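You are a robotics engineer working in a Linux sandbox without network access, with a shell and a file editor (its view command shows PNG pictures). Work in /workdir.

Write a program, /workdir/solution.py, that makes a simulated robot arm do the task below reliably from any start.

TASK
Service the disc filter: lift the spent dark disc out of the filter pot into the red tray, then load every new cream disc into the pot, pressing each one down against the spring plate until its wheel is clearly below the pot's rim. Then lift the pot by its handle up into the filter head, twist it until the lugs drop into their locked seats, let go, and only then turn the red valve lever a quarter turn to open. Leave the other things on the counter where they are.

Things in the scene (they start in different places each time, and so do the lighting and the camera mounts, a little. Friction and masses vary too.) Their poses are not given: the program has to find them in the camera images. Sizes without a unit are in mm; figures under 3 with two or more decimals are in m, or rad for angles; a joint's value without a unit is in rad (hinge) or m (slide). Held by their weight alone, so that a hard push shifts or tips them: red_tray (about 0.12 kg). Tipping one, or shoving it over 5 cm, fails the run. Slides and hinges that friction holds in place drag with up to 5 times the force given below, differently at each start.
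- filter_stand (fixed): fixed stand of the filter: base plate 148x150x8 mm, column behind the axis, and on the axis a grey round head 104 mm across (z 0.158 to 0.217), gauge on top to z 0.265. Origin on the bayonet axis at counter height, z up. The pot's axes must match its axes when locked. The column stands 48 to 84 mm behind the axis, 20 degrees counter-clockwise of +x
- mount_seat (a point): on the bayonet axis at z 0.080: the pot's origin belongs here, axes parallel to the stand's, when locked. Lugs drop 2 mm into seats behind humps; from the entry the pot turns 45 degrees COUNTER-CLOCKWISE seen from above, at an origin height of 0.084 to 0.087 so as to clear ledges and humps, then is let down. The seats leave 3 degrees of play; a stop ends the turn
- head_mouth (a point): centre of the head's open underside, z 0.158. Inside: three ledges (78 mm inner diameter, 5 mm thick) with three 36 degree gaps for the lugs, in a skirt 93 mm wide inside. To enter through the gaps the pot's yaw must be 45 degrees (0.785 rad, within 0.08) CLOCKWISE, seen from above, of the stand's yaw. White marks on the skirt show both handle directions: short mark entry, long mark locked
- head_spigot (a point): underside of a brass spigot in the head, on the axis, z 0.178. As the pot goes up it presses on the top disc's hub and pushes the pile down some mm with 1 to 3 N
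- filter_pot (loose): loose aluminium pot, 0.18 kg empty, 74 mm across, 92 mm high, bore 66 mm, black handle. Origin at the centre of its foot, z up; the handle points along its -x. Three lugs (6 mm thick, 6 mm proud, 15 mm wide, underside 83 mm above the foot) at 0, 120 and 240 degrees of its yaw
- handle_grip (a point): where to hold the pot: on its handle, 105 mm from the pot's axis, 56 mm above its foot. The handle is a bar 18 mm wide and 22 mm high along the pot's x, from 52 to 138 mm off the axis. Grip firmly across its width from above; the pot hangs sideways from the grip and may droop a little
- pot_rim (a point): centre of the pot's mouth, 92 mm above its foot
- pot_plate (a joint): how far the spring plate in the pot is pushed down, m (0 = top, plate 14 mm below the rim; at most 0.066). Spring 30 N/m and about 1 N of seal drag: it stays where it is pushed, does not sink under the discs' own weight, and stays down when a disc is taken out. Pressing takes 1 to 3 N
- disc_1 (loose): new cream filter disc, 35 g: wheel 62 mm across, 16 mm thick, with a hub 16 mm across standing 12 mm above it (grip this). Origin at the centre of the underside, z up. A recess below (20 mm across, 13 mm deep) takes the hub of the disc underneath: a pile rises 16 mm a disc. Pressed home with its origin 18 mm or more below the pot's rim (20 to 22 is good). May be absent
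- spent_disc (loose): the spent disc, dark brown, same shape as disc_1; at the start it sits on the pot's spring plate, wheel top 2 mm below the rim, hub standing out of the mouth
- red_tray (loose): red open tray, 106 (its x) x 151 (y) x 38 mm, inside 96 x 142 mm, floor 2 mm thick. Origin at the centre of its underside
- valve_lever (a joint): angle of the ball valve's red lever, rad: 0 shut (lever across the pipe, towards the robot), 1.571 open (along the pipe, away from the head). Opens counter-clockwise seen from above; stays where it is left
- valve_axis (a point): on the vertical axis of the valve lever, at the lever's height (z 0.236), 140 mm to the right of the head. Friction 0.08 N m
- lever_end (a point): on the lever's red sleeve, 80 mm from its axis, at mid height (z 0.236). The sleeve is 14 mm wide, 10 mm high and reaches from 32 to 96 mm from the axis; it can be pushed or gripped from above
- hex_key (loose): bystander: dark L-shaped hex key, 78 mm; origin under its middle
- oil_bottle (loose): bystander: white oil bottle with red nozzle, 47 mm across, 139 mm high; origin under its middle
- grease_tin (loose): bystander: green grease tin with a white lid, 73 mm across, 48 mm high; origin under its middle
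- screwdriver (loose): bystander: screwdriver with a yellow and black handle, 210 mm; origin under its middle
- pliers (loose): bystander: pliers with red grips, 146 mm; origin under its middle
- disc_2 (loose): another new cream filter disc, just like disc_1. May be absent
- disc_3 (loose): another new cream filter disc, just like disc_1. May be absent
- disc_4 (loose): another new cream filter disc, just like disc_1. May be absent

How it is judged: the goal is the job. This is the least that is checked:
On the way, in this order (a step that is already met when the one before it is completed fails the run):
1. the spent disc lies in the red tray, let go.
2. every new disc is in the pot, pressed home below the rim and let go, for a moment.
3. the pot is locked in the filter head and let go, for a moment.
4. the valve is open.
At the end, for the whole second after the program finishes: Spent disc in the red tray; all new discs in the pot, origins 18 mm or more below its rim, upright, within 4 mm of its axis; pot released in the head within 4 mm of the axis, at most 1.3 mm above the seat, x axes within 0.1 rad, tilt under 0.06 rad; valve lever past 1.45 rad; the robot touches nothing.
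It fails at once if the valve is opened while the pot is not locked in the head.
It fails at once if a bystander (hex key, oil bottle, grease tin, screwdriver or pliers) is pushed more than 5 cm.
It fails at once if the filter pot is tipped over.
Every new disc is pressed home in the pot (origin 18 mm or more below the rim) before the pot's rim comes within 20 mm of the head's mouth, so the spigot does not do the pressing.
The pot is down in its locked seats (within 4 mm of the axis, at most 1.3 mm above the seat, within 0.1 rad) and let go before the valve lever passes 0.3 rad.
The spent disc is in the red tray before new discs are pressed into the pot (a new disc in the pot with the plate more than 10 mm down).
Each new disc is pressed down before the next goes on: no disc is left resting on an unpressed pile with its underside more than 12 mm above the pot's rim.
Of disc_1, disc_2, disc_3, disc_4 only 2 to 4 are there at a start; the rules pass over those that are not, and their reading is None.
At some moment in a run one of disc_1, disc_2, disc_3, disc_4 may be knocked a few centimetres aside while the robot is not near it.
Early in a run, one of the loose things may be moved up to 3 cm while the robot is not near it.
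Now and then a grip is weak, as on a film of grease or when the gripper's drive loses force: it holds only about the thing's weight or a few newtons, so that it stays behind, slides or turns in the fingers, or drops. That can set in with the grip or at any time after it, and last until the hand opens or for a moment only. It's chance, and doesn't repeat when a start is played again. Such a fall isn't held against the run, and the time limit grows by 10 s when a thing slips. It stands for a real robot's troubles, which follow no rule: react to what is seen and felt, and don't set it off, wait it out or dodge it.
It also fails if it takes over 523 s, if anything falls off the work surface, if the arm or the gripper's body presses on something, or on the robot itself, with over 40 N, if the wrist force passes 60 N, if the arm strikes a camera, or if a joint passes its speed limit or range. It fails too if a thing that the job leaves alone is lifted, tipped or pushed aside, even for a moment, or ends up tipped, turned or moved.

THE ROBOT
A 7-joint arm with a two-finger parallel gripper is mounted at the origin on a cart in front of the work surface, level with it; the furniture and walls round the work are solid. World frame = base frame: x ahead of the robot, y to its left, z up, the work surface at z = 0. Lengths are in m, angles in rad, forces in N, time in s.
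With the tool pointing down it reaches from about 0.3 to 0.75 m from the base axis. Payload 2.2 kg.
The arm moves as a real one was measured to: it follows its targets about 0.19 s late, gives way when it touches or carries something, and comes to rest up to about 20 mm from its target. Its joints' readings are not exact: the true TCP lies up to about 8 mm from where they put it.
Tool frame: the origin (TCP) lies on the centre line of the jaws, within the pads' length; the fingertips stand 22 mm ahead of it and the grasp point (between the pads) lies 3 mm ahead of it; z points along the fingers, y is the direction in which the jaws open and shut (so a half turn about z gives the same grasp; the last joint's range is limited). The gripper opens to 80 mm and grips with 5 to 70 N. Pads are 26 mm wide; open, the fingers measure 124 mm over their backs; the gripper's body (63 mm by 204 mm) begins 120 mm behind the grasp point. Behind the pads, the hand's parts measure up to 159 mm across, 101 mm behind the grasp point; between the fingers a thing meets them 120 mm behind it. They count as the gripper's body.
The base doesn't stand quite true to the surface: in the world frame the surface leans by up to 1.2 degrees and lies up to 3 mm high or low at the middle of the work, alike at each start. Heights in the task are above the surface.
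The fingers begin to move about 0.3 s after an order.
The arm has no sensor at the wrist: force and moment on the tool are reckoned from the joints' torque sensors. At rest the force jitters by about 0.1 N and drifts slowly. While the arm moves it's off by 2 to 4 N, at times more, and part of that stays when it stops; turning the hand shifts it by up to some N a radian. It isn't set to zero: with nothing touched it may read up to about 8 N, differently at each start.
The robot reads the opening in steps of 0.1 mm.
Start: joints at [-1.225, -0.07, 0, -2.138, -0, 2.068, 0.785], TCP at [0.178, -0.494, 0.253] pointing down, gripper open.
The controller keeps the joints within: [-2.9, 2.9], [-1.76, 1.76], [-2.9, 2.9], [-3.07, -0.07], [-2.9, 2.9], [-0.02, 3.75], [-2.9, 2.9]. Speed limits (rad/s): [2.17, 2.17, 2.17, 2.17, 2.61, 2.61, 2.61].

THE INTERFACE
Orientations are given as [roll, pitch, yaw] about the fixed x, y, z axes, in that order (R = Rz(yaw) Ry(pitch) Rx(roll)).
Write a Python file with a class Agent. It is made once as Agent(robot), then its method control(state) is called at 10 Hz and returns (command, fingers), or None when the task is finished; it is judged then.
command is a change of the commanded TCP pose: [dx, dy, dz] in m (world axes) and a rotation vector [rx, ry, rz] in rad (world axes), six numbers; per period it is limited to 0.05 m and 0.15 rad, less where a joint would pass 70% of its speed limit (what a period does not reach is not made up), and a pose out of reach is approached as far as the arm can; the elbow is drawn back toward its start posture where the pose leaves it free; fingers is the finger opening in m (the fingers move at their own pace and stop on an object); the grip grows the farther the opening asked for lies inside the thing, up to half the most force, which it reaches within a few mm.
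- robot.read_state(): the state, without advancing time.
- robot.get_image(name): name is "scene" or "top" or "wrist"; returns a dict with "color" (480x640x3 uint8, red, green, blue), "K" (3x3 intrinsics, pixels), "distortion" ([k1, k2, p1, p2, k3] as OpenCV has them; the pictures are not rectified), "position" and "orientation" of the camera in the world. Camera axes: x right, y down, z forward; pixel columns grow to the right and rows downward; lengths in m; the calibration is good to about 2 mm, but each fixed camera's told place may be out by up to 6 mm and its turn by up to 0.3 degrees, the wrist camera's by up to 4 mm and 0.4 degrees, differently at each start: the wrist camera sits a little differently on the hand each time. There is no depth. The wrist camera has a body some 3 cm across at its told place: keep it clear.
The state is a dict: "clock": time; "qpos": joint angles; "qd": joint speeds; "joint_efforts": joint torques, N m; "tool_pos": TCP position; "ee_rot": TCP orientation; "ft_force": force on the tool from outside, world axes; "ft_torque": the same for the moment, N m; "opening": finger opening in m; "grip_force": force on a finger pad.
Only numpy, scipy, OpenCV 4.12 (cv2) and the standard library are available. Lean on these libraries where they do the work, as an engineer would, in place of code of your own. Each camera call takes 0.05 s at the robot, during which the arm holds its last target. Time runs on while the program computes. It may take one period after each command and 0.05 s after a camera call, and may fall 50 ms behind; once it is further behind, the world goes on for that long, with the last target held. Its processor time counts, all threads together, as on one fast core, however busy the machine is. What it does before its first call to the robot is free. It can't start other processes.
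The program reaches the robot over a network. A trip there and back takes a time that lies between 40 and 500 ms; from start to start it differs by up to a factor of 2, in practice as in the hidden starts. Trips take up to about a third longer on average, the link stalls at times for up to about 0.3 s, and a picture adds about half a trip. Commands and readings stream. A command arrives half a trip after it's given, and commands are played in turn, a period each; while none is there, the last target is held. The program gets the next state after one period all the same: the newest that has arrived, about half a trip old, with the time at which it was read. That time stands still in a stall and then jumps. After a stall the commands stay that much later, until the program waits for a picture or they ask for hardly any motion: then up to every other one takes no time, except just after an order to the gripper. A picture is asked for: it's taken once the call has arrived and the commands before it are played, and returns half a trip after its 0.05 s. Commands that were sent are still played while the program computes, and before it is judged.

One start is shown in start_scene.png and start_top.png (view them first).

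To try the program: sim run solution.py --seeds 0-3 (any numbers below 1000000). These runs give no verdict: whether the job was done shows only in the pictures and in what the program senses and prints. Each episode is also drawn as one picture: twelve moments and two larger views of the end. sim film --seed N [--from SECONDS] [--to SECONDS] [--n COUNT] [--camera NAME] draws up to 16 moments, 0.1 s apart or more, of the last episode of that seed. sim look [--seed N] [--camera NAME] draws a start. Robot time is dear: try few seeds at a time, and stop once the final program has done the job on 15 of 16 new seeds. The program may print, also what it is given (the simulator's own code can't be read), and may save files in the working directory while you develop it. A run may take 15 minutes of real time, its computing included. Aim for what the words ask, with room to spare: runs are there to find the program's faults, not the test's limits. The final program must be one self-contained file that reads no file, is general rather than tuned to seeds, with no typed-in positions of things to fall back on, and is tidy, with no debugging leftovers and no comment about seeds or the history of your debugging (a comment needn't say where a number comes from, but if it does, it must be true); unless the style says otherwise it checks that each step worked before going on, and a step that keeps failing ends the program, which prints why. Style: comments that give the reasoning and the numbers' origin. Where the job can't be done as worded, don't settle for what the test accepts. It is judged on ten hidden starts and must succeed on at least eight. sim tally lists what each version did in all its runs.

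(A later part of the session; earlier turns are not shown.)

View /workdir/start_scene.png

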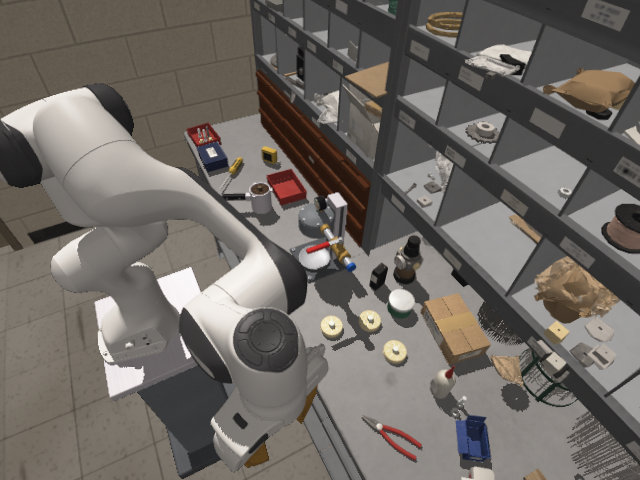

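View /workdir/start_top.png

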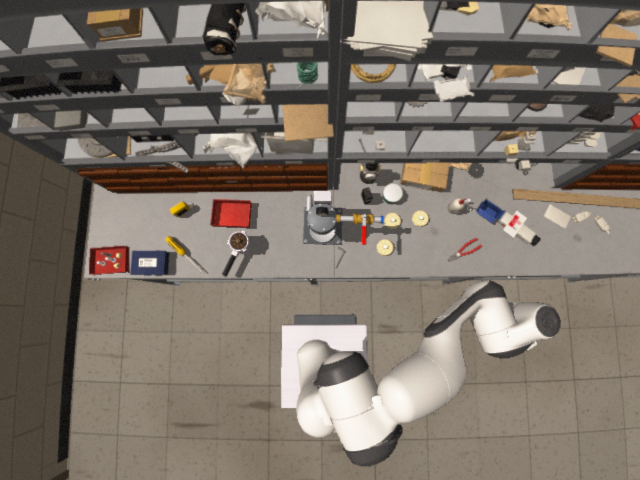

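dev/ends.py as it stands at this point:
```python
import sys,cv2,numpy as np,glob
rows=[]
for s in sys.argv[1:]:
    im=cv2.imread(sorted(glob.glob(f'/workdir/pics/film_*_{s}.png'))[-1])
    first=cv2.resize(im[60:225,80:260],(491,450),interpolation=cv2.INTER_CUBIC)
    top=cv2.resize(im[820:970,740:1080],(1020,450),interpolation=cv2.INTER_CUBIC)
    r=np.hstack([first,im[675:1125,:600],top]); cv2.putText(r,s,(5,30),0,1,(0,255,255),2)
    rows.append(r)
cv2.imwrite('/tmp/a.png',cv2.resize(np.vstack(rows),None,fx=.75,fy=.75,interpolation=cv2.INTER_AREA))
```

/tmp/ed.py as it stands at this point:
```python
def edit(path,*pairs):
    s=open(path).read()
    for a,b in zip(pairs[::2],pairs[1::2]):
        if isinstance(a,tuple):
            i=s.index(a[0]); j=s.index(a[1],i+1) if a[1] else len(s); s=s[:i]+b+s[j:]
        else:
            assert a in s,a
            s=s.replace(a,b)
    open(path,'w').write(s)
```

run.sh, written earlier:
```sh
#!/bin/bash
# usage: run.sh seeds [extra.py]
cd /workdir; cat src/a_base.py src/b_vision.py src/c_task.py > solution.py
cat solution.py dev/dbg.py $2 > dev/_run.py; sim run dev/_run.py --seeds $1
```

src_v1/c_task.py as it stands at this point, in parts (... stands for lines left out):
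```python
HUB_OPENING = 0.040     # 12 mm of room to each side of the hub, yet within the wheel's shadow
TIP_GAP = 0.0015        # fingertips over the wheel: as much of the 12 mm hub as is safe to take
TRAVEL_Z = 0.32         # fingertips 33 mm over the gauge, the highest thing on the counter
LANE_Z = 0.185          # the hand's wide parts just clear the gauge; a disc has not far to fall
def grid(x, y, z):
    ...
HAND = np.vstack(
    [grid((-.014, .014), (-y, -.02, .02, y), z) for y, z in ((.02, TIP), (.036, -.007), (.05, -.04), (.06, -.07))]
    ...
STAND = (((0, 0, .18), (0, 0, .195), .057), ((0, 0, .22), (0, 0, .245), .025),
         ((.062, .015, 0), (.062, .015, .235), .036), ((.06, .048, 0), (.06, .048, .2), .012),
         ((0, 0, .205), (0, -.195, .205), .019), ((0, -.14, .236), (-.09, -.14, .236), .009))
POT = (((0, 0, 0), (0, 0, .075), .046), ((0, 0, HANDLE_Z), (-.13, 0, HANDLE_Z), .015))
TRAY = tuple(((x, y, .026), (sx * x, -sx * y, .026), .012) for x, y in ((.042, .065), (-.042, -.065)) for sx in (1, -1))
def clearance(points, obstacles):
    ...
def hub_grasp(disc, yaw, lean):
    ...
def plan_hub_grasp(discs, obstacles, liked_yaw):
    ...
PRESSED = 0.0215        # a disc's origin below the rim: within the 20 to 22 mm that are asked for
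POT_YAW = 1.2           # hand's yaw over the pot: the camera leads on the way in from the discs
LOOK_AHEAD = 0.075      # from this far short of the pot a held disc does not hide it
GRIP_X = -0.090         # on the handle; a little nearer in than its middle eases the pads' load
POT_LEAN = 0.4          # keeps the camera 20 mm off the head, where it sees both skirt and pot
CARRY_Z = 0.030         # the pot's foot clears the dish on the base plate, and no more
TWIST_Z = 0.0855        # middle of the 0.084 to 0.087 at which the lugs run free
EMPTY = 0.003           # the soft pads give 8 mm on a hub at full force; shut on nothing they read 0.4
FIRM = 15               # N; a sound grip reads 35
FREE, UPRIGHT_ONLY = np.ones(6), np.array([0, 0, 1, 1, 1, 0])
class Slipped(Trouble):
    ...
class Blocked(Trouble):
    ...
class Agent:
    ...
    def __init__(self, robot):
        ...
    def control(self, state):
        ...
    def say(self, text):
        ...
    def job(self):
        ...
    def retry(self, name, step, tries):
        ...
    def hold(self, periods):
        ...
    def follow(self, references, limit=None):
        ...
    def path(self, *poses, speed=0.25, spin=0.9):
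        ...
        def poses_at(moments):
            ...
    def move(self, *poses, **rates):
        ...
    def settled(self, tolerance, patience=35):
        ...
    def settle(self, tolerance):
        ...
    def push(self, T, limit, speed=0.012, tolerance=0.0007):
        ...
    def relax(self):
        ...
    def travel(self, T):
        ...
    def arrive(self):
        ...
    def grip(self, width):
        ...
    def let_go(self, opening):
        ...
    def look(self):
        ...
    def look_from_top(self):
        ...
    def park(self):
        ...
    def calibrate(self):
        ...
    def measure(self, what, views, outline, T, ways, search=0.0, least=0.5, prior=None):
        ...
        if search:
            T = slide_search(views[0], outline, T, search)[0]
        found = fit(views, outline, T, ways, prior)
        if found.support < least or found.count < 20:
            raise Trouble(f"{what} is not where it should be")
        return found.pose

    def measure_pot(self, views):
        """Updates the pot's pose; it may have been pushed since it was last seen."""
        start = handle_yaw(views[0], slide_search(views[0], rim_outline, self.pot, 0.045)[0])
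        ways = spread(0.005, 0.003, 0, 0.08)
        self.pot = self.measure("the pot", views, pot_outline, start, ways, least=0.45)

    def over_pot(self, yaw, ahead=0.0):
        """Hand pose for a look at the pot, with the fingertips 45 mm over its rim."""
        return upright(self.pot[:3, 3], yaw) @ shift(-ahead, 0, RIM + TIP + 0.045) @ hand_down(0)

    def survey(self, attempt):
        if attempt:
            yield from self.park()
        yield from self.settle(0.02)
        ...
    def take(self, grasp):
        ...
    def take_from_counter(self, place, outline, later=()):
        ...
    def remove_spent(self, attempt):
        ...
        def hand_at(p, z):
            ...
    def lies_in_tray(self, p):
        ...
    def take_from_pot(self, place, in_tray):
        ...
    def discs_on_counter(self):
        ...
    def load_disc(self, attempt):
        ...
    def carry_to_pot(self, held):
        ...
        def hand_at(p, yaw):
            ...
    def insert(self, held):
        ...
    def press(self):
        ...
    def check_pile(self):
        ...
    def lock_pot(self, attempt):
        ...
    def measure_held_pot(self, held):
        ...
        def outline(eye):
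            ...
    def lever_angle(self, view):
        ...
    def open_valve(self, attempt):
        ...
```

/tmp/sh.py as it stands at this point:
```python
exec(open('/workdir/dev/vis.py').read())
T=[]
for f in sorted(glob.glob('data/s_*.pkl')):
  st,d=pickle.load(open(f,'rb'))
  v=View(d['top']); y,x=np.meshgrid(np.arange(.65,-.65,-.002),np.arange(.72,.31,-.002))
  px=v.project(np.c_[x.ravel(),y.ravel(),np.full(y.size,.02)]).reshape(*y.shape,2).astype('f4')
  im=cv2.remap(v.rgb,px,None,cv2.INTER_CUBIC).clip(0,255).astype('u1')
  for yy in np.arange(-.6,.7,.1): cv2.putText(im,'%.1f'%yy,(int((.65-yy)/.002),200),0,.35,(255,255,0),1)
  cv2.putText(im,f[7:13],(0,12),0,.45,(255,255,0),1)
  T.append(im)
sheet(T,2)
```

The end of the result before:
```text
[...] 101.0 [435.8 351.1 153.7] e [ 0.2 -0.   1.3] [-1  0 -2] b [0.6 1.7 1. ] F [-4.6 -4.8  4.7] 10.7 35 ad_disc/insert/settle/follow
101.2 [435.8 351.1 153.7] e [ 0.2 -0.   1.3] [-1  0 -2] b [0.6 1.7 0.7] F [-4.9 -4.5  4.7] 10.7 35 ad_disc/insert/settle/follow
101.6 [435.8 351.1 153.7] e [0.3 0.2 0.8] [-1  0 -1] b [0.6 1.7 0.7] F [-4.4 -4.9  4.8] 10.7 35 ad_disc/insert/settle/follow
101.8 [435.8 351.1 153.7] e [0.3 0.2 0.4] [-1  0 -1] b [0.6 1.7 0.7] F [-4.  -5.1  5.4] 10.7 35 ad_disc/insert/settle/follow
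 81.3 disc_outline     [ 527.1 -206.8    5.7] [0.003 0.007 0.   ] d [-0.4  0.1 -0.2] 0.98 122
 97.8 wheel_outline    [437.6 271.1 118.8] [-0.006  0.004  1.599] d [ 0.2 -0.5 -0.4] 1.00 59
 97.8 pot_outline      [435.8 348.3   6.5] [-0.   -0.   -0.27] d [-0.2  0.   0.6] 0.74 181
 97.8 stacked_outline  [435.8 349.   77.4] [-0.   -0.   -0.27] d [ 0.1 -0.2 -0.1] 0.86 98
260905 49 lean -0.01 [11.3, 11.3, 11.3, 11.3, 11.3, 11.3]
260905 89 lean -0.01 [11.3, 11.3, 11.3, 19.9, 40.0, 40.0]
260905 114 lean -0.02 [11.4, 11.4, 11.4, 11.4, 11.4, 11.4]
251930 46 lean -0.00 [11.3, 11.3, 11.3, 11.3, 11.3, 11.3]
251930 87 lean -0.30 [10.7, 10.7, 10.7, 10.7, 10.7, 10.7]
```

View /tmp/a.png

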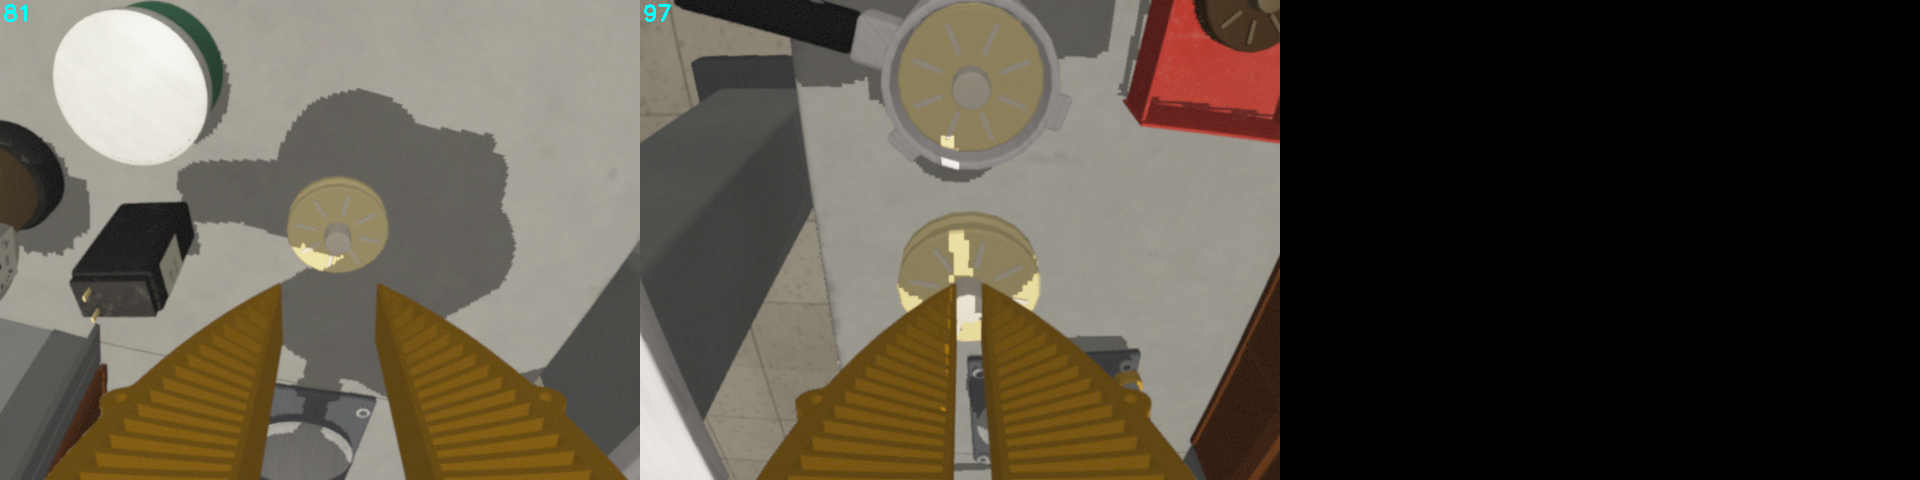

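```bash
cd /workdir && cat dev/inject.py dev/x_stop.py > dev/x_flip.py; cat >> dev/x_flip.py <<'EOF'
c=lambda s,w,P: s.loaded==1 and 'carry_to_pot' in w and P[2,3]>0.008 and s.arm.state['opening']<.013 and s.arm.state['clock']>getattr(s,'mask',0)+5
FAULTS=[('drop',c,'drop',0.8),('drop',c,'drop',0.8)]
_sr=shows_ribs; _lie=[1,0,1,1]
def shows_ribs(v,d):
    r=_sr(v,d)
    if _A[0].loaded==1:
        lie=_lie.pop(0) if _lie else 0; print('ribs',r,'lie',lie); return r and not lie
    return r
EOF
dev/run.sh 202 dev/x_flip.py
```

```text
seed 202: ran (281.87 s, 5.92 s of it while the program computed)
  peaks (forces smoothed over 0.04 s; joint_speed as a share of its limit): {'wrist_N': 3.58, 'joint_speed': 0.43}
  printed:
    [  6.9 s] finding the parts: done
    plan [ 3.14 -0.15] [-0.044  0.329  0.076]
    [ 30.6 s] taking out the spent disc: done
    plan [-1.57  0.  ] [-0.076 -0.268 -0.   ]
    [ 45.4 s] the grip holds only 11 N
    [ 65.5 s] loading disc 1 of 2: done
    [ 74.5 s] the top disc is 21.1 mm below the rim and 0.4 mm off the axis
    [ 74.5 s] pressing disc 1 of 2: done
    plan [-1.31 -0.3 ] [ 0.011 -0.232  0.   ]
    [ 89.5 s] >>> inject drop
    [ 91.3 s] loading disc 2 of 2: it has slipped out of the fingers
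    ribs True lie 1
    ribs True lie 0
    plan [-1.31 -0.3 ] [ 0.004 -0.232 -0.001]
    [117.0 s] >>> inject drop
    [119.0 s] loading disc 2 of 2: it has slipped out of the fingers
    ribs True lie 1
    ribs True lie 1
    [134.1 s] the disc lies upside down
    ribs False lie 0
    [184.7 s] loading disc 2 of 2: the disc has fallen back upside down
    ribs False lie 0
    ribs False lie 0
    [194.8 s] the disc lies upside down
    [224.7 s] the grip holds only 10 N
    ribs True lie 0
    plan [0. 0.] [-0.135 -0.354  0.004]
    [271.6 s] loading disc 2 of 2: done
    [279.6 s] the top disc is 20.9 mm below the rim and 0.8 mm off the axis
    [279.6 s] pressing disc 2 of 2: done
    [279.6 s] giving up: test ends
    r_251930
seed 202 drawn, picture: /workdir/pics/film_79_202.png
1 run
```

```bash
cd /workdir && cat src/a_base.py src/b_vision.py src/c_task.py > solution.py && awk 'length>120' solution.py; grep -n "take_upturned" solution.py; sim run solution.py --seeds 300-303 | grep -v ": done"; sim tally | tail -1; python3 dev/ends.py 300 301 302 303
```

View /tmp/a.png

```text
seed 300: ran (232.98 s, 3.04 s of it while the program computed)
  peaks (forces smoothed over 0.04 s; joint_speed as a share of its limit): {'wrist_N': 6.8, 'joint_speed': 0.42}
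  printed:
    [ 74.7 s] the top disc is 21.4 mm below the rim and 0.8 mm off the axis
    [115.4 s] the top disc is 21.1 mm below the rim and 1.0 mm off the axis
    [158.1 s] the top disc is 21.0 mm below the rim and 0.9 mm off the axis
    [206.7 s] the pot hangs +0.015 rad and -1.7 mm from its seat
    [230.6 s] the lever stands at 1.57 rad
    [230.6 s] the filter is serviced
seed 301: ran (275.22 s, 3.51 s of it while the program computed)
  peaks (forces smoothed over 0.04 s; joint_speed as a share of its limit): {'wrist_N': 4.91, 'joint_speed': 0.43}
  printed:
    [ 77.8 s] the top disc is 22.1 mm below the rim and 0.4 mm off the axis
    [ 90.7 s] the grip holds only 1 N
    [118.2 s] the top disc is 20.7 mm below the rim and 0.6 mm off the axis
    [159.9 s] the top disc is 21.0 mm below the rim and 0.4 mm off the axis
    [199.8 s] the top disc is 21.1 mm below the rim and 0.6 mm off the axis
    [249.2 s] the pot hangs +0.023 rad and -0.7 mm from its seat
    [273.0 s] the lever stands at 1.56 rad
    [273.0 s] the filter is serviced
seed 302: ran (282.01 s, 3.42 s of it while the program computed)
  peaks (forces smoothed over 0.04 s; joint_speed as a share of its limit): {'wrist_N': 5.16, 'joint_speed': 0.44}
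  printed:
    [ 78.0 s] the top disc is 21.4 mm below the rim and 0.1 mm off the axis
    [120.5 s] the top disc is 21.1 mm below the rim and 0.4 mm off the axis
    [162.8 s] the top disc is 20.7 mm below the rim and 0.4 mm off the axis
    [207.4 s] the top disc is 21.0 mm below the rim and 0.4 mm off the axis
    [256.0 s] the pot hangs +0.016 rad and -1.2 mm from its seat
    [279.7 s] the lever stands at 1.56 rad
    [279.7 s] the filter is serviced
seed 303: ran (278.47 s, 3.42 s of it while the program computed)
  peaks (forces smoothed over 0.04 s; joint_speed as a share of its limit): {'wrist_N': 4.91, 'joint_speed': 0.43}
  printed:
    [ 76.9 s] the top disc is 21.7 mm below the rim and 0.4 mm off the axis
    [117.8 s] the top disc is 20.5 mm below the rim and 0.7 mm off the axis
    [160.2 s] the top disc is 21.6 mm below the rim and 0.2 mm off the axis
    [201.8 s] the top disc is 20.8 mm below the rim and 0.3 mm off the axis
    [253.0 s] the pot hangs +0.020 rad and -1.5 mm from its seat
    [276.1 s] the lever stands at 1.57 rad
    [276.1 s] the filter is serviced
seed 300 drawn, picture: /workdir/pics/film_83_300.png
seed 301 drawn, picture: /workdir/pics/film_83_301.png
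seed 302 drawn, picture: /workdir/pics/film_83_302.png
seed 303 drawn, picture: /workdir/pics/film_83_303.png
4 run
version 34, solution.py as it stands: 4 runs, on seeds 300-303; peak wrist force 7 N, highest fall 1 mm, largest shift of a thing to be left alone 6 mm
```

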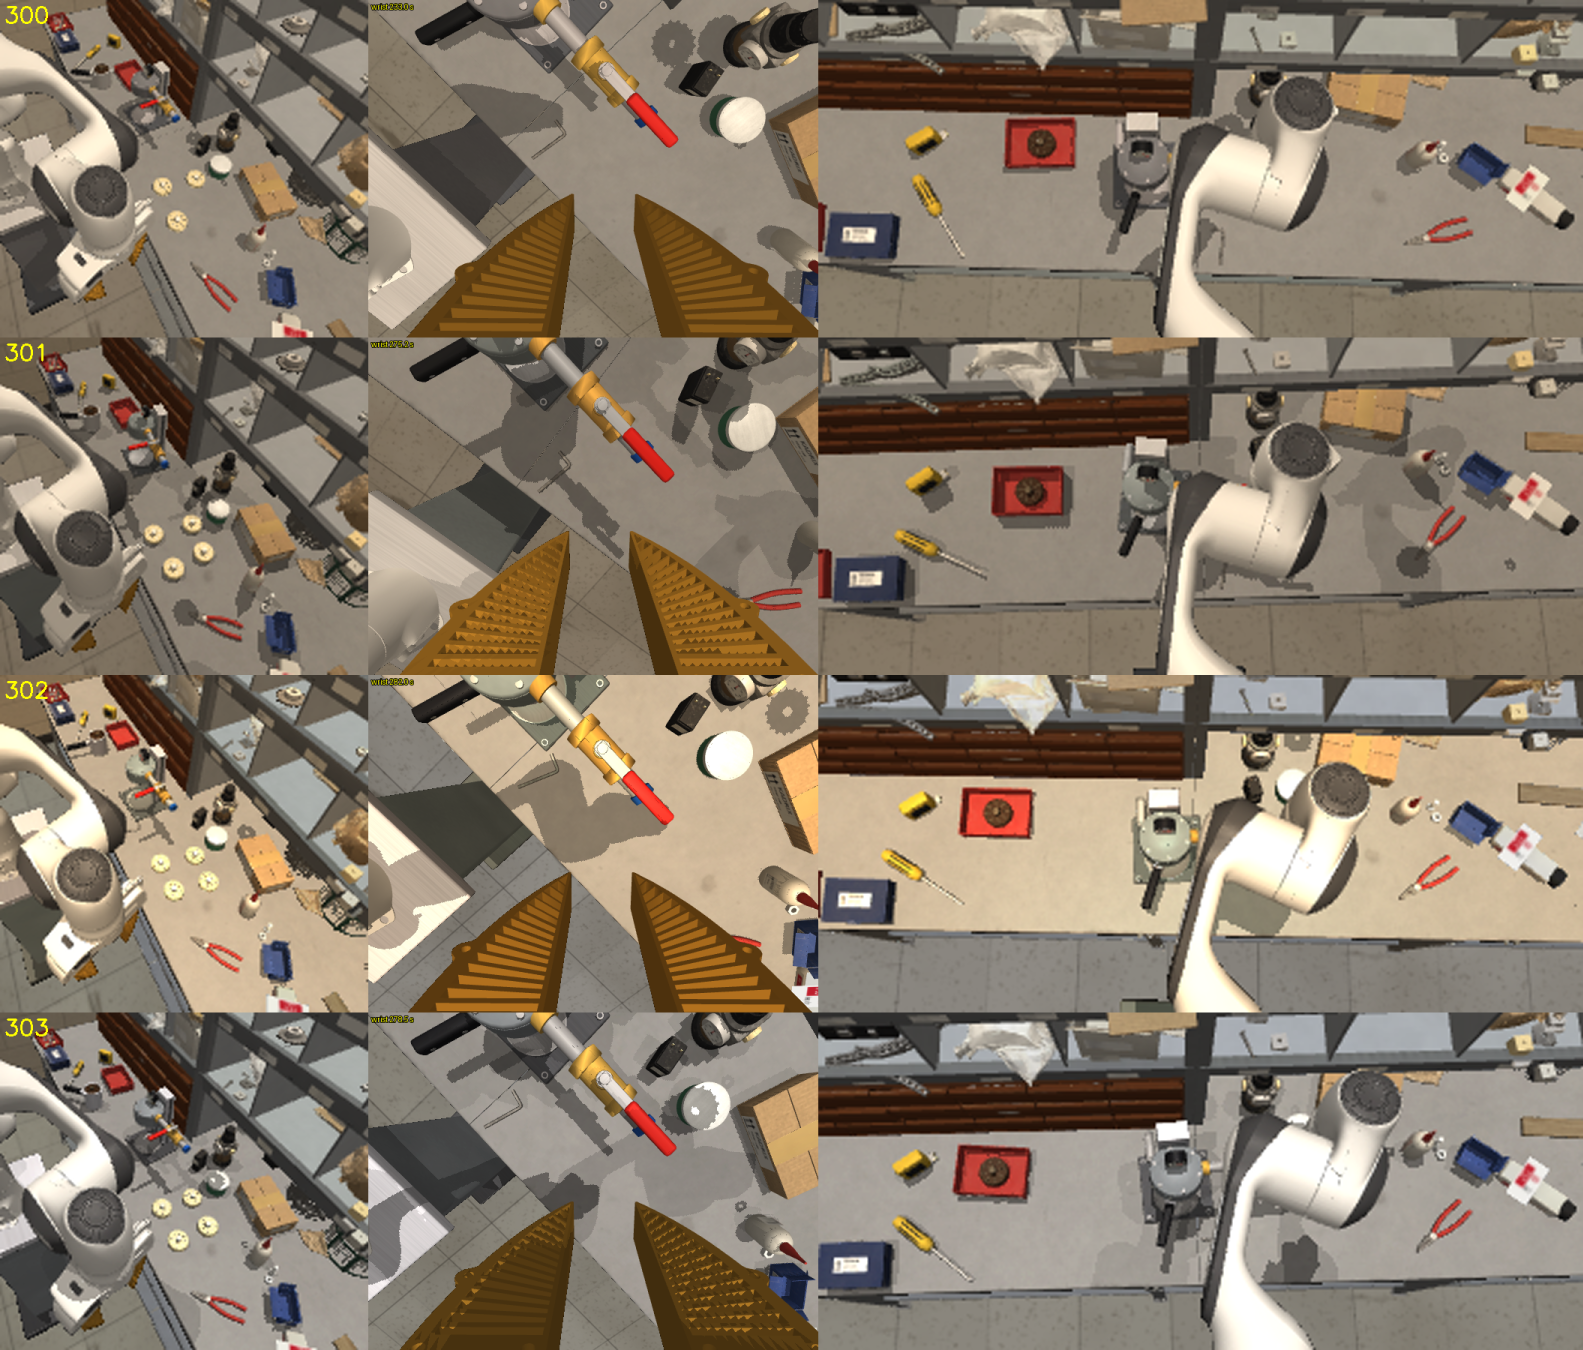

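```bash
cd /workdir && sim run solution.py --seeds 304-307 | grep -v ": done"; sim tally | tail -1; python3 dev/ends.py 304 305 306 307
```

View /tmp/a.png

```text
seed 304: ran (226.71 s, 2.98 s of it while the program computed)
  peaks (forces smoothed over 0.04 s; joint_speed as a share of its limit): {'wrist_N': 4.45, 'joint_speed': 0.43}
  printed:
    [ 71.8 s] the top disc is 21.4 mm below the rim and 1.7 mm off the axis
    [110.5 s] the top disc is 20.6 mm below the rim and 1.8 mm off the axis
    [147.1 s] the top disc is 20.9 mm below the rim and 1.8 mm off the axis
    [201.9 s] the pot hangs +0.022 rad and -1.2 mm from its seat
    [224.5 s] the lever stands at 1.57 rad
    [224.5 s] the filter is serviced
seed 305: ran (278.39 s, 3.42 s of it while the program computed)
  peaks (forces smoothed over 0.04 s; joint_speed as a share of its limit): {'wrist_N': 5.06, 'joint_speed': 0.43}
  printed:
    [ 74.3 s] the top disc is 21.1 mm below the rim and 0.5 mm off the axis
    [115.4 s] the top disc is 21.1 mm below the rim and 0.4 mm off the axis
    [160.1 s] the top disc is 20.9 mm below the rim and 0.3 mm off the axis
    [201.8 s] the top disc is 21.0 mm below the rim and 0.4 mm off the axis
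    [252.0 s] the pot hangs +0.019 rad and -1.0 mm from its seat
    [276.1 s] the lever stands at 1.56 rad
    [276.1 s] the filter is serviced
seed 306: ran (80.83 s, 2.3 s of it while the program computed)
  peaks (forces smoothed over 0.04 s; joint_speed as a share of its limit): {'wrist_N': 1.89, 'joint_speed': 0.4}
  printed:
    [ 16.9 s] taking out the spent disc: cannot make out the pot in the wrist picture
    [ 32.3 s] taking out the spent disc: cannot make out the pot in the wrist picture
    [ 47.4 s] taking out the spent disc: cannot make out the pot in the wrist picture
    [ 62.5 s] taking out the spent disc: cannot make out the pot in the wrist picture
    [ 77.6 s] taking out the spent disc: cannot make out the pot in the wrist picture
    [ 78.7 s] giving up: taking out the spent disc failed 5 times
seed 307: ran (259.94 s, 3.38 s of it while the program computed)
  peaks (forces smoothed over 0.04 s; joint_speed as a share of its limit): {'wrist_N': 5.14, 'joint_speed': 0.43}
  printed:
    [ 74.2 s] the top disc is 21.6 mm below the rim and 0.1 mm off the axis
    [110.3 s] the top disc is 21.5 mm below the rim and 0.1 mm off the axis
    [149.3 s] the top disc is 21.1 mm below the rim and 0.0 mm off the axis
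    [187.2 s] the top disc is 21.0 mm below the rim and 0.1 mm off the axis
    [234.9 s] the pot hangs +0.016 rad and -2.0 mm from its seat
    [257.7 s] the lever stands at 1.56 rad
    [257.7 s] the filter is serviced
seed 304 drawn, picture: /workdir/pics/film_87_304.png
seed 305 drawn, picture: /workdir/pics/film_87_305.png
seed 306 drawn, picture: /workdir/pics/film_87_306.png
seed 307 drawn, picture: /workdir/pics/film_87_307.png
4 run
version 34, solution.py as it stands: 8 runs, on seeds 300-307; peak wrist force 7 N, highest fall 2 mm, largest shift of a thing to be left alone 6 mm
```

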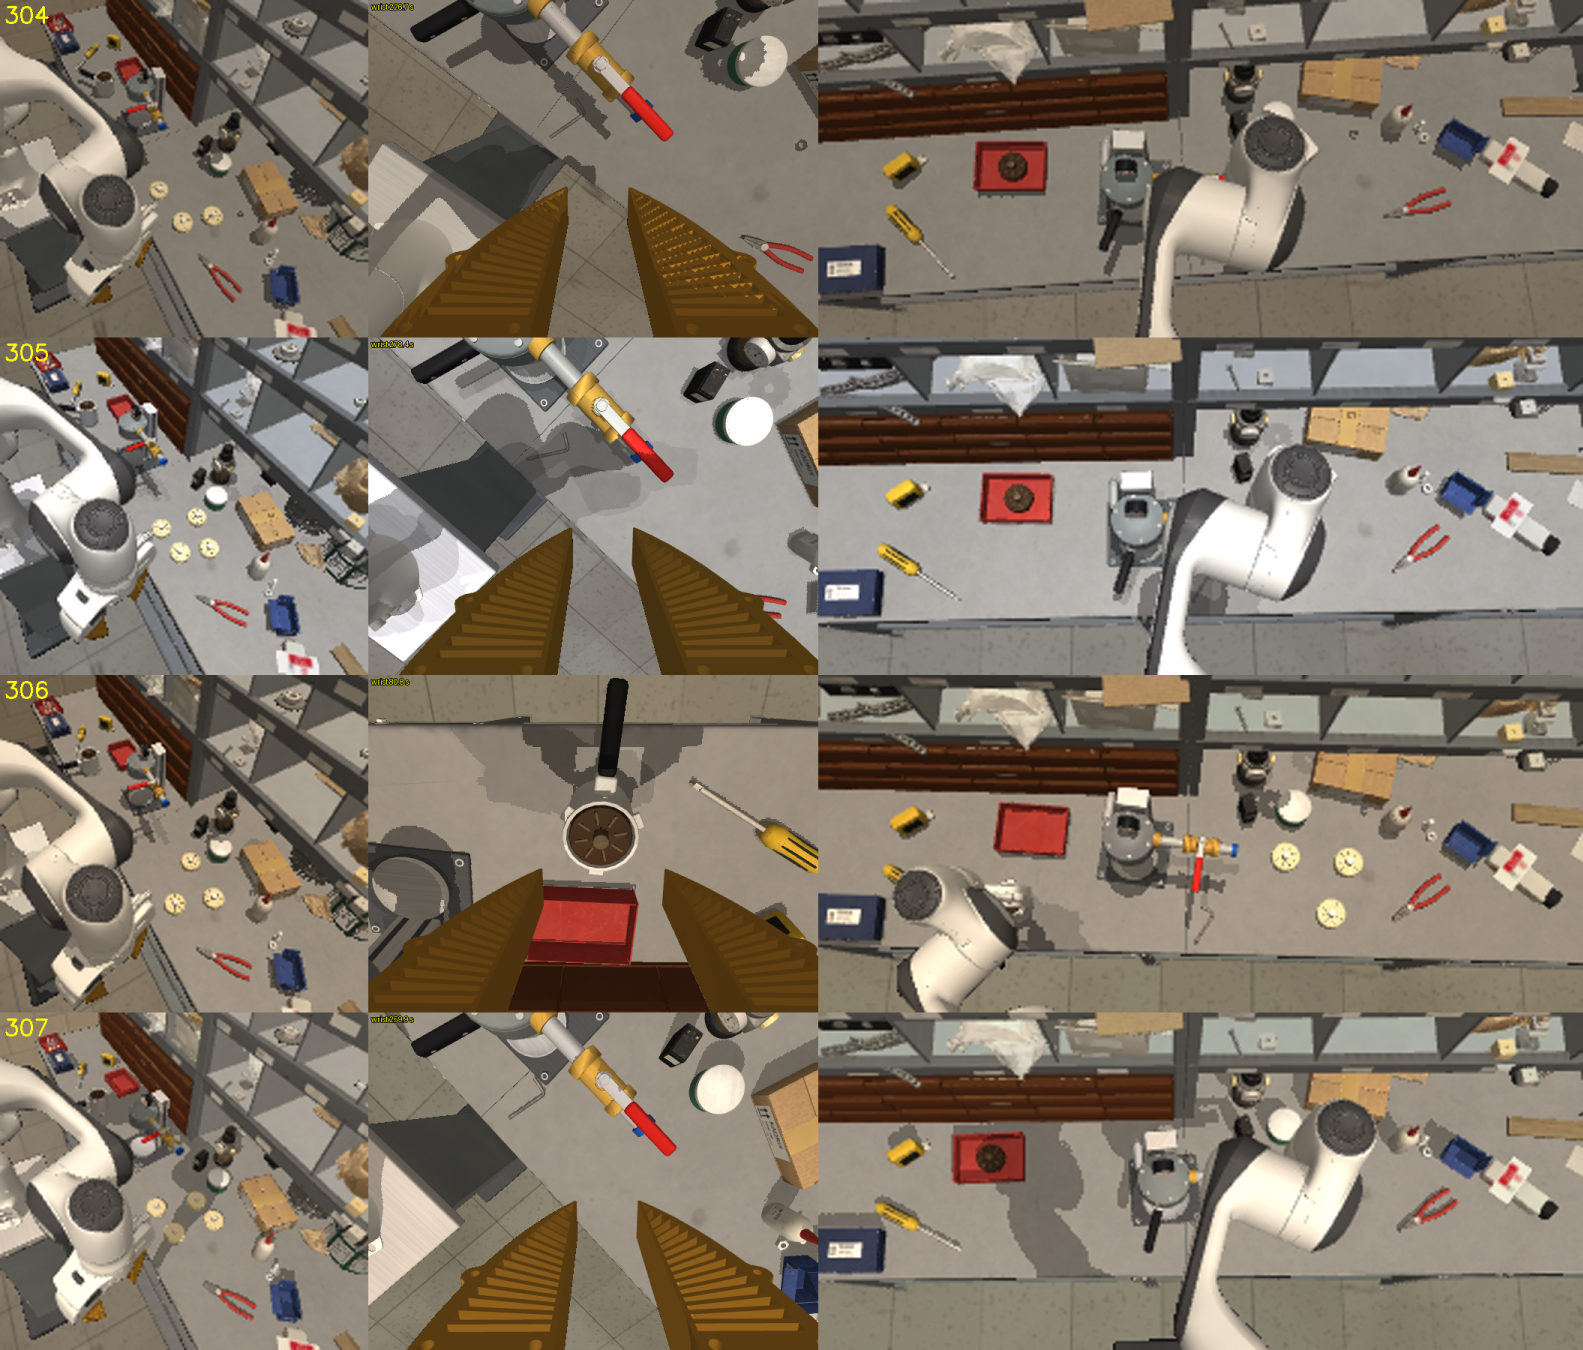

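```bash
cd /workdir && cat > dev/x_short.py <<'EOF'
_A5=Agent
class Agent(_A5):
    def retry(s,n,a,b,tries=1): return super().retry(n,a,b,1)
    def put_in_tray(s): raise GiveUp('test ends'); yield
EOF
id=$(dev/run.sh 306 dev/x_short.py | tee /dev/stderr | grep -o 'r_[0-9]*' | cut -c3-); python3 dev/show.py $id fits 0 30
```

View /tmp/a.png

```text
  0.1 finger_outline   [ 174.9 -492.6  246.7] [ 3.142  0.012 -1.232] d [-0.2  0.3 -0.7] 1.00 84
  8.3 stand_outline    [536.   66.8   4.3] [-0.012 -0.001 -0.117] d [-0.7 -1.4  4.3] 0.91 243
  8.3 stand_outline    [536.   66.8   4.3] [-0.012 -0.001 -0.117] d [-0.7 -1.4  4.3] 0.91 243
  8.3 stand_outline    [536.   66.8   4.3] [-0.012 -0.001 -0.117] d [-0.7 -1.4  4.3] 0.91 243
  8.3 stand_outline    [536.   66.8   4.3] [-0.012 -0.001 -0.117] d [ 0.  -2.3  4.3] 0.91 243
 15.0 pot_outline      [427.2 321.8   5.9] [-0.    0.    0.69] d [-0.2 -0.   1.6] 0.59 199
 15.0 hub_outline      [427.2 321.6  80.4] [ 0.   -0.    0.69] d [ 0.  -0.2  0.5] 0.84 32
 17.0 pot_outline      [427.5 323.2   5.4] [ 0.    -0.     0.674] d [ 0.3  1.4 -0.5] 0.41 428
seed 306: ran (20.3 s, 0.78 s of it while the program computed)
  peaks (forces smoothed over 0.04 s; joint_speed as a share of its limit): {'wrist_N': 1.87, 'joint_speed': 0.39}
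  printed:
    [  8.3 s] finding the parts: done
    [ 17.0 s] taking out the spent disc: cannot make out the pot in the wrist picture
    [ 18.1 s] giving up: taking out the spent disc failed 1 times
    r_241788
seed 306 drawn, picture: /workdir/pics/film_88_306.png
1 run
```

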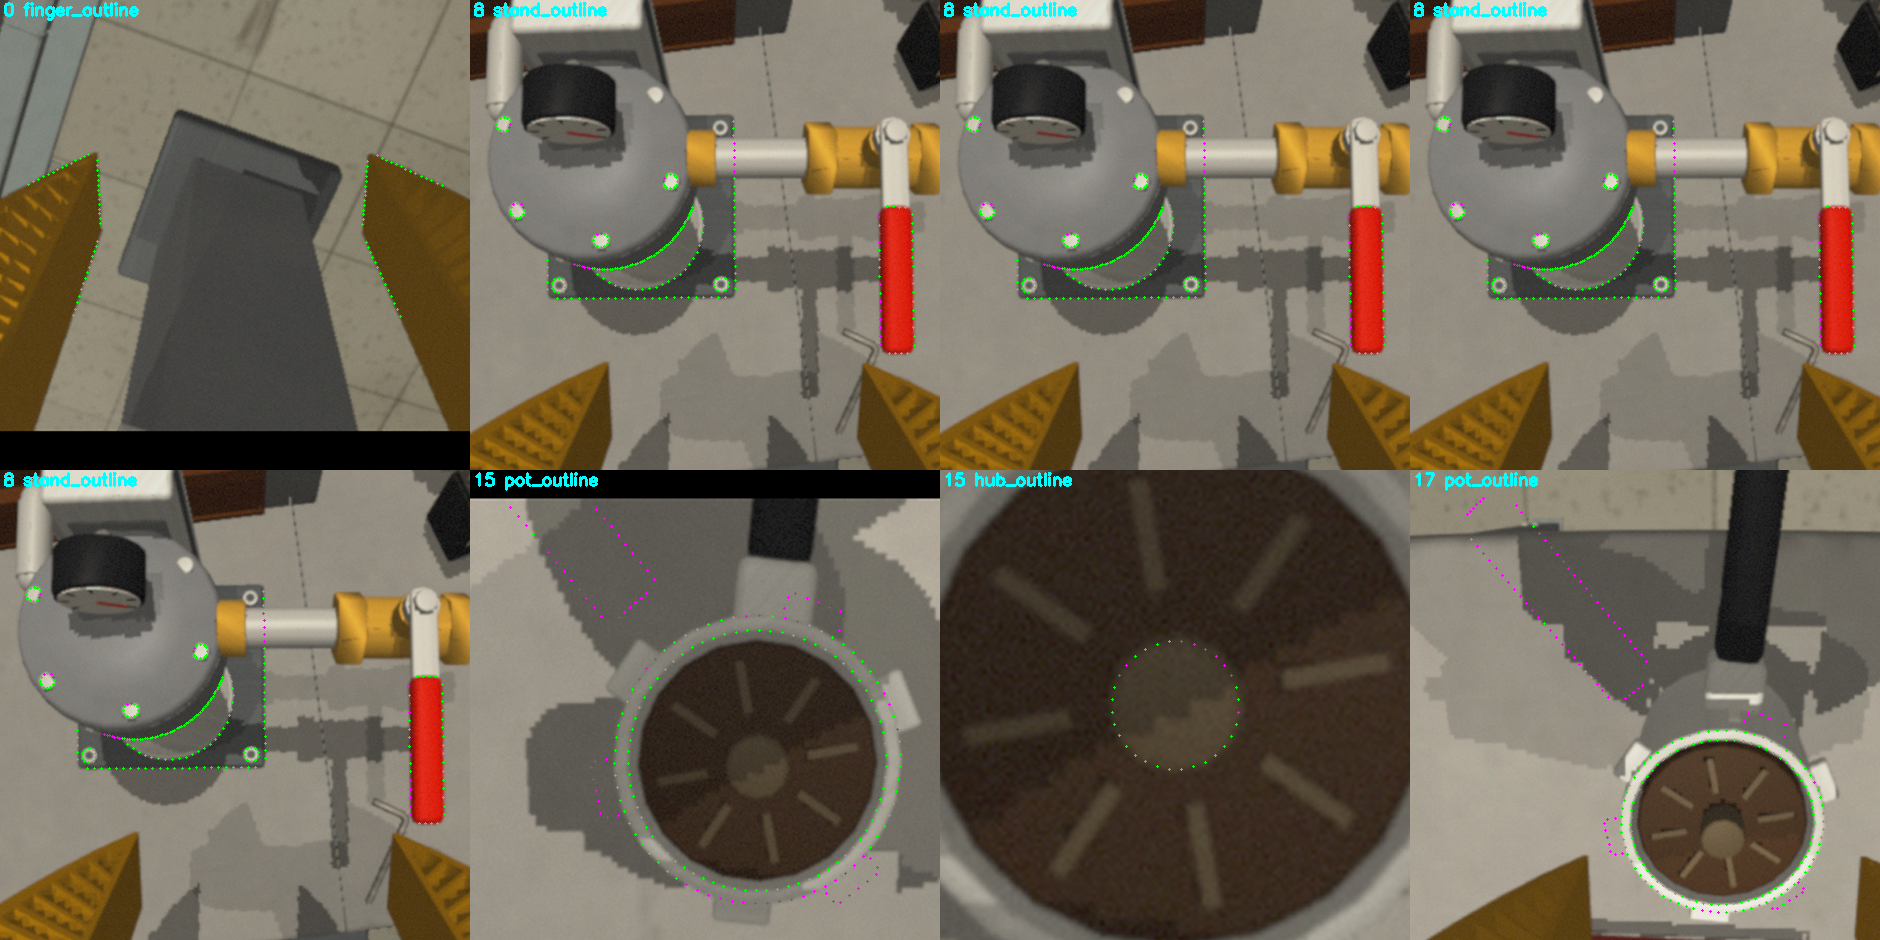

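```bash
cd /workdir && cat > /tmp/e.py <<'EOF'
import sys; sys.path.insert(0,'/tmp')
from ed import edit
edit('src/c_task.py',
('    def measure_pot','    def over_pot'),'''    def measure_pot(self, views):
        """Updates the pot's pose; it may have been pushed since it was last seen.  When little of
        the handle is in a picture, a shadow can pass for it, so the old yaw competes as well."""
        slid = slide_search(views[0], rim_outline, self.pot, 0.045)[0]
        starts = [slid] + [handle_yaw(view, slid) for view in views]
        fits = [fit(views, pot_outline, start, spread(0.005, 0.003, 0, 0.08)) for start in starts]
        self.pot = trusted(max(fits, key=lambda found: found.support), "the pot", 0.45)

''')
EOF
python3 /tmp/e.py; cat > dev/potchk.py <<'EOF'
exec(open('/workdir/dev/vis.py').read())
import collections
S=collections.defaultdict(list)
for f in sorted(glob.glob('/workdir/data/r_[0-9]*.pkl')):
    i=f.split('r_')[-1][:-4]; L,V=load(i); prev=None; out=[]
    best={}
    for t,name,T,P,sup,cnt,vis,sp,pr in L['fits']:
        k=(name,tuple(v[0] for v in vis)); best[k]=max(best.get(k,0),sup)
        if name!='pot_outline': continue
        if prev is None: prev=handle_yaw(V[1],upright(find_spent(V[1],RIM))); prev[2,3]=T[2,3]
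        views=[V[v[0]] for v in vis]; t0=time.process_time()
        slid=slide_search(views[0],rim_outline,prev,.045)[0]
        fits=[fit(views,pot_outline,s,spread(.005,.003,0,.08)) for s in [slid]+[handle_yaw(v,slid) for v in views]]
        b=max(fits,key=lambda f:f.support); prev=b.pose
        out.append('%.2f>%.2f(%+.2f%s)'%(sup,b.support,wrap(yaw_of(b.pose)-yaw_of(P)),'!' if np.ptp([f.support for f in fits])>.1 else ''))
    print(i,' '.join(out),'%.2fs'%(time.process_time()-t0))
    for (n,_),s in best.items(): S[n].append(s)
for n,s in S.items(): print(n,len(s),np.sort(s)[:7].round(2),np.median(s).round(2))
EOF
python3 dev/potchk.py
```

```text
224403 0.82>0.82(+0.00) 0.58>0.58(-0.00) 0.92>0.92(-0.00) 0.92>0.92(+0.00) 0.84>0.84(-0.00) 0.92>0.92(-0.00) 0.84>0.85(+0.00) 0.21s
226835 0.78>0.78(+0.00) 0.77>0.77(+0.00) 0.77>0.78(-0.00) 0.76>0.76(-0.00) 0.91>0.92(-0.00) 0.81>0.81(+0.00) 0.92>0.92(-0.00) 0.81>0.81(+0.00) 0.92>0.92(-0.00) 0.81>0.81(-0.00) 1.00>1.00(-0.00) 0.99>1.00(+0.00) 0.08s
229978 0.84>0.84(-0.00!) 0.16s
231461 0.76>0.76(+0.00) 0.69>0.69(+0.00) 0.83>0.85(+0.00) 0.90>0.90(-0.00) 0.94>0.94(+0.00) 0.87>0.87(-0.00) 0.93>0.93(-0.00) 0.88>0.89(+0.00) 0.21s
234626 0.81>0.81(+0.00) 0.83>0.84(+0.00) 0.97>0.97(+0.00) 0.85>0.85(+0.00) 0.97>0.97(+0.00) 0.85>0.85(-0.00) 0.96>0.96(-0.00) 0.86>0.86(-0.00) 0.96>0.97(+0.00) 0.85>0.85(-0.00) 0.98>0.98(-0.00) 0.99>0.99(-0.00) 0.09>0.11(+0.01) 0.11>0.14(-0.07) 0.12>0.16(-1.47) 0.09>0.20(-1.51) 0.09s
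236304 0.87>0.87(+0.00) 0.66>0.66(-0.00) 0.93>0.93(-0.00) 0.90>0.91(-0.00) 0.90>0.91(-0.00) 0.90>0.90(-0.00) 0.93>0.93(+0.00) 0.90>0.91(-0.00) 0.20s
236525  0.24s
239493 0.85>0.85(+0.00) 0.59>0.59(+0.00) 0.92>0.92(+0.00) 0.83>0.83(+0.00) 0.93>0.93(+0.00) 0.83>0.83(+0.00) 0.92>0.92(+0.00) 0.83>0.83(-0.00) 0.92>0.92(-0.00) 0.83>0.82(+0.00) 0.20s
241788 0.59>0.80(-0.80!) 0.41>0.59(-0.78!) 0.23s
250173 0.87>0.87(-0.00) 0.67>0.67(-0.00) 0.93>0.93(-0.00) 0.91>0.91(-0.00) 0.92>0.92(+0.00) 0.91>0.91(+0.00) 0.92>0.92(+0.00) 0.90>0.90(+0.00) 0.92>0.92(+0.00) 0.91>0.91(-0.00) 0.19s
250343 0.82>0.82(+0.00) 0.56>0.56(+0.00) 0.93>0.93(+0.00) 0.80>0.80(+0.00) 0.93>0.94(-0.00) 0.83>0.83(-0.00) 0.21s
251930 0.84>0.84(+0.00) 0.60>0.60(+0.00) 0.91>0.91(+0.00) 0.84>0.84(+0.00) 0.92>0.92(-0.00) 0.84>0.84(-0.00) 0.20s
260905 0.88>0.88(-0.00) 0.52>0.52(-0.00) 0.94>0.95(-0.00) 0.80>0.80(-0.00) 0.94>0.94(-0.00) 0.81>0.81(+0.00) 0.22s
finger_outline 13 [1. 1. 1. 1. 1. 1. 1.] 1.0
stand_outline 24 [0.71 0.75 0.76 0.77 0.77 0.79 0.8 ] 0.88
pot_outline 92 [0.09 0.09 0.11 0.12 0.41 0.52 0.56] 0.86
hub_outline 16 [0.   0.34 0.34 0.41 0.41 0.44 0.72] 0.84
tray_outline 10 [0.87 0.88 0.89 0.89 0.89 0.89 0.89] 0.89
spent_outline 8 [0.93 0.94 0.96 0.98 0.98 1.   1.  ] 0.98
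disc_outline 76 [0.63 0.66 0.7  0.8  0.81 0.82 0.83] 0.98
wheel_outline 22 [0.98 0.98 1.   1.   1.   1.   1.  ] 1.0
stacked_outline 43 [0.69 0.72 0.73 0.75 0.77 0.77 0.78] 0.94
handle_outline 22 [0. 0. 0. 0. 0. 0. 0.] 0.12
lambda 42 [0.83 0.97 0.97 1.   1.   1.   1.  ] 1.0
lever_outline 16 [0.5  0.5  0.52 0.6  0.62 0.72 1.  ] 1.0
outline 2 [0.93 0.99] 0.96
```

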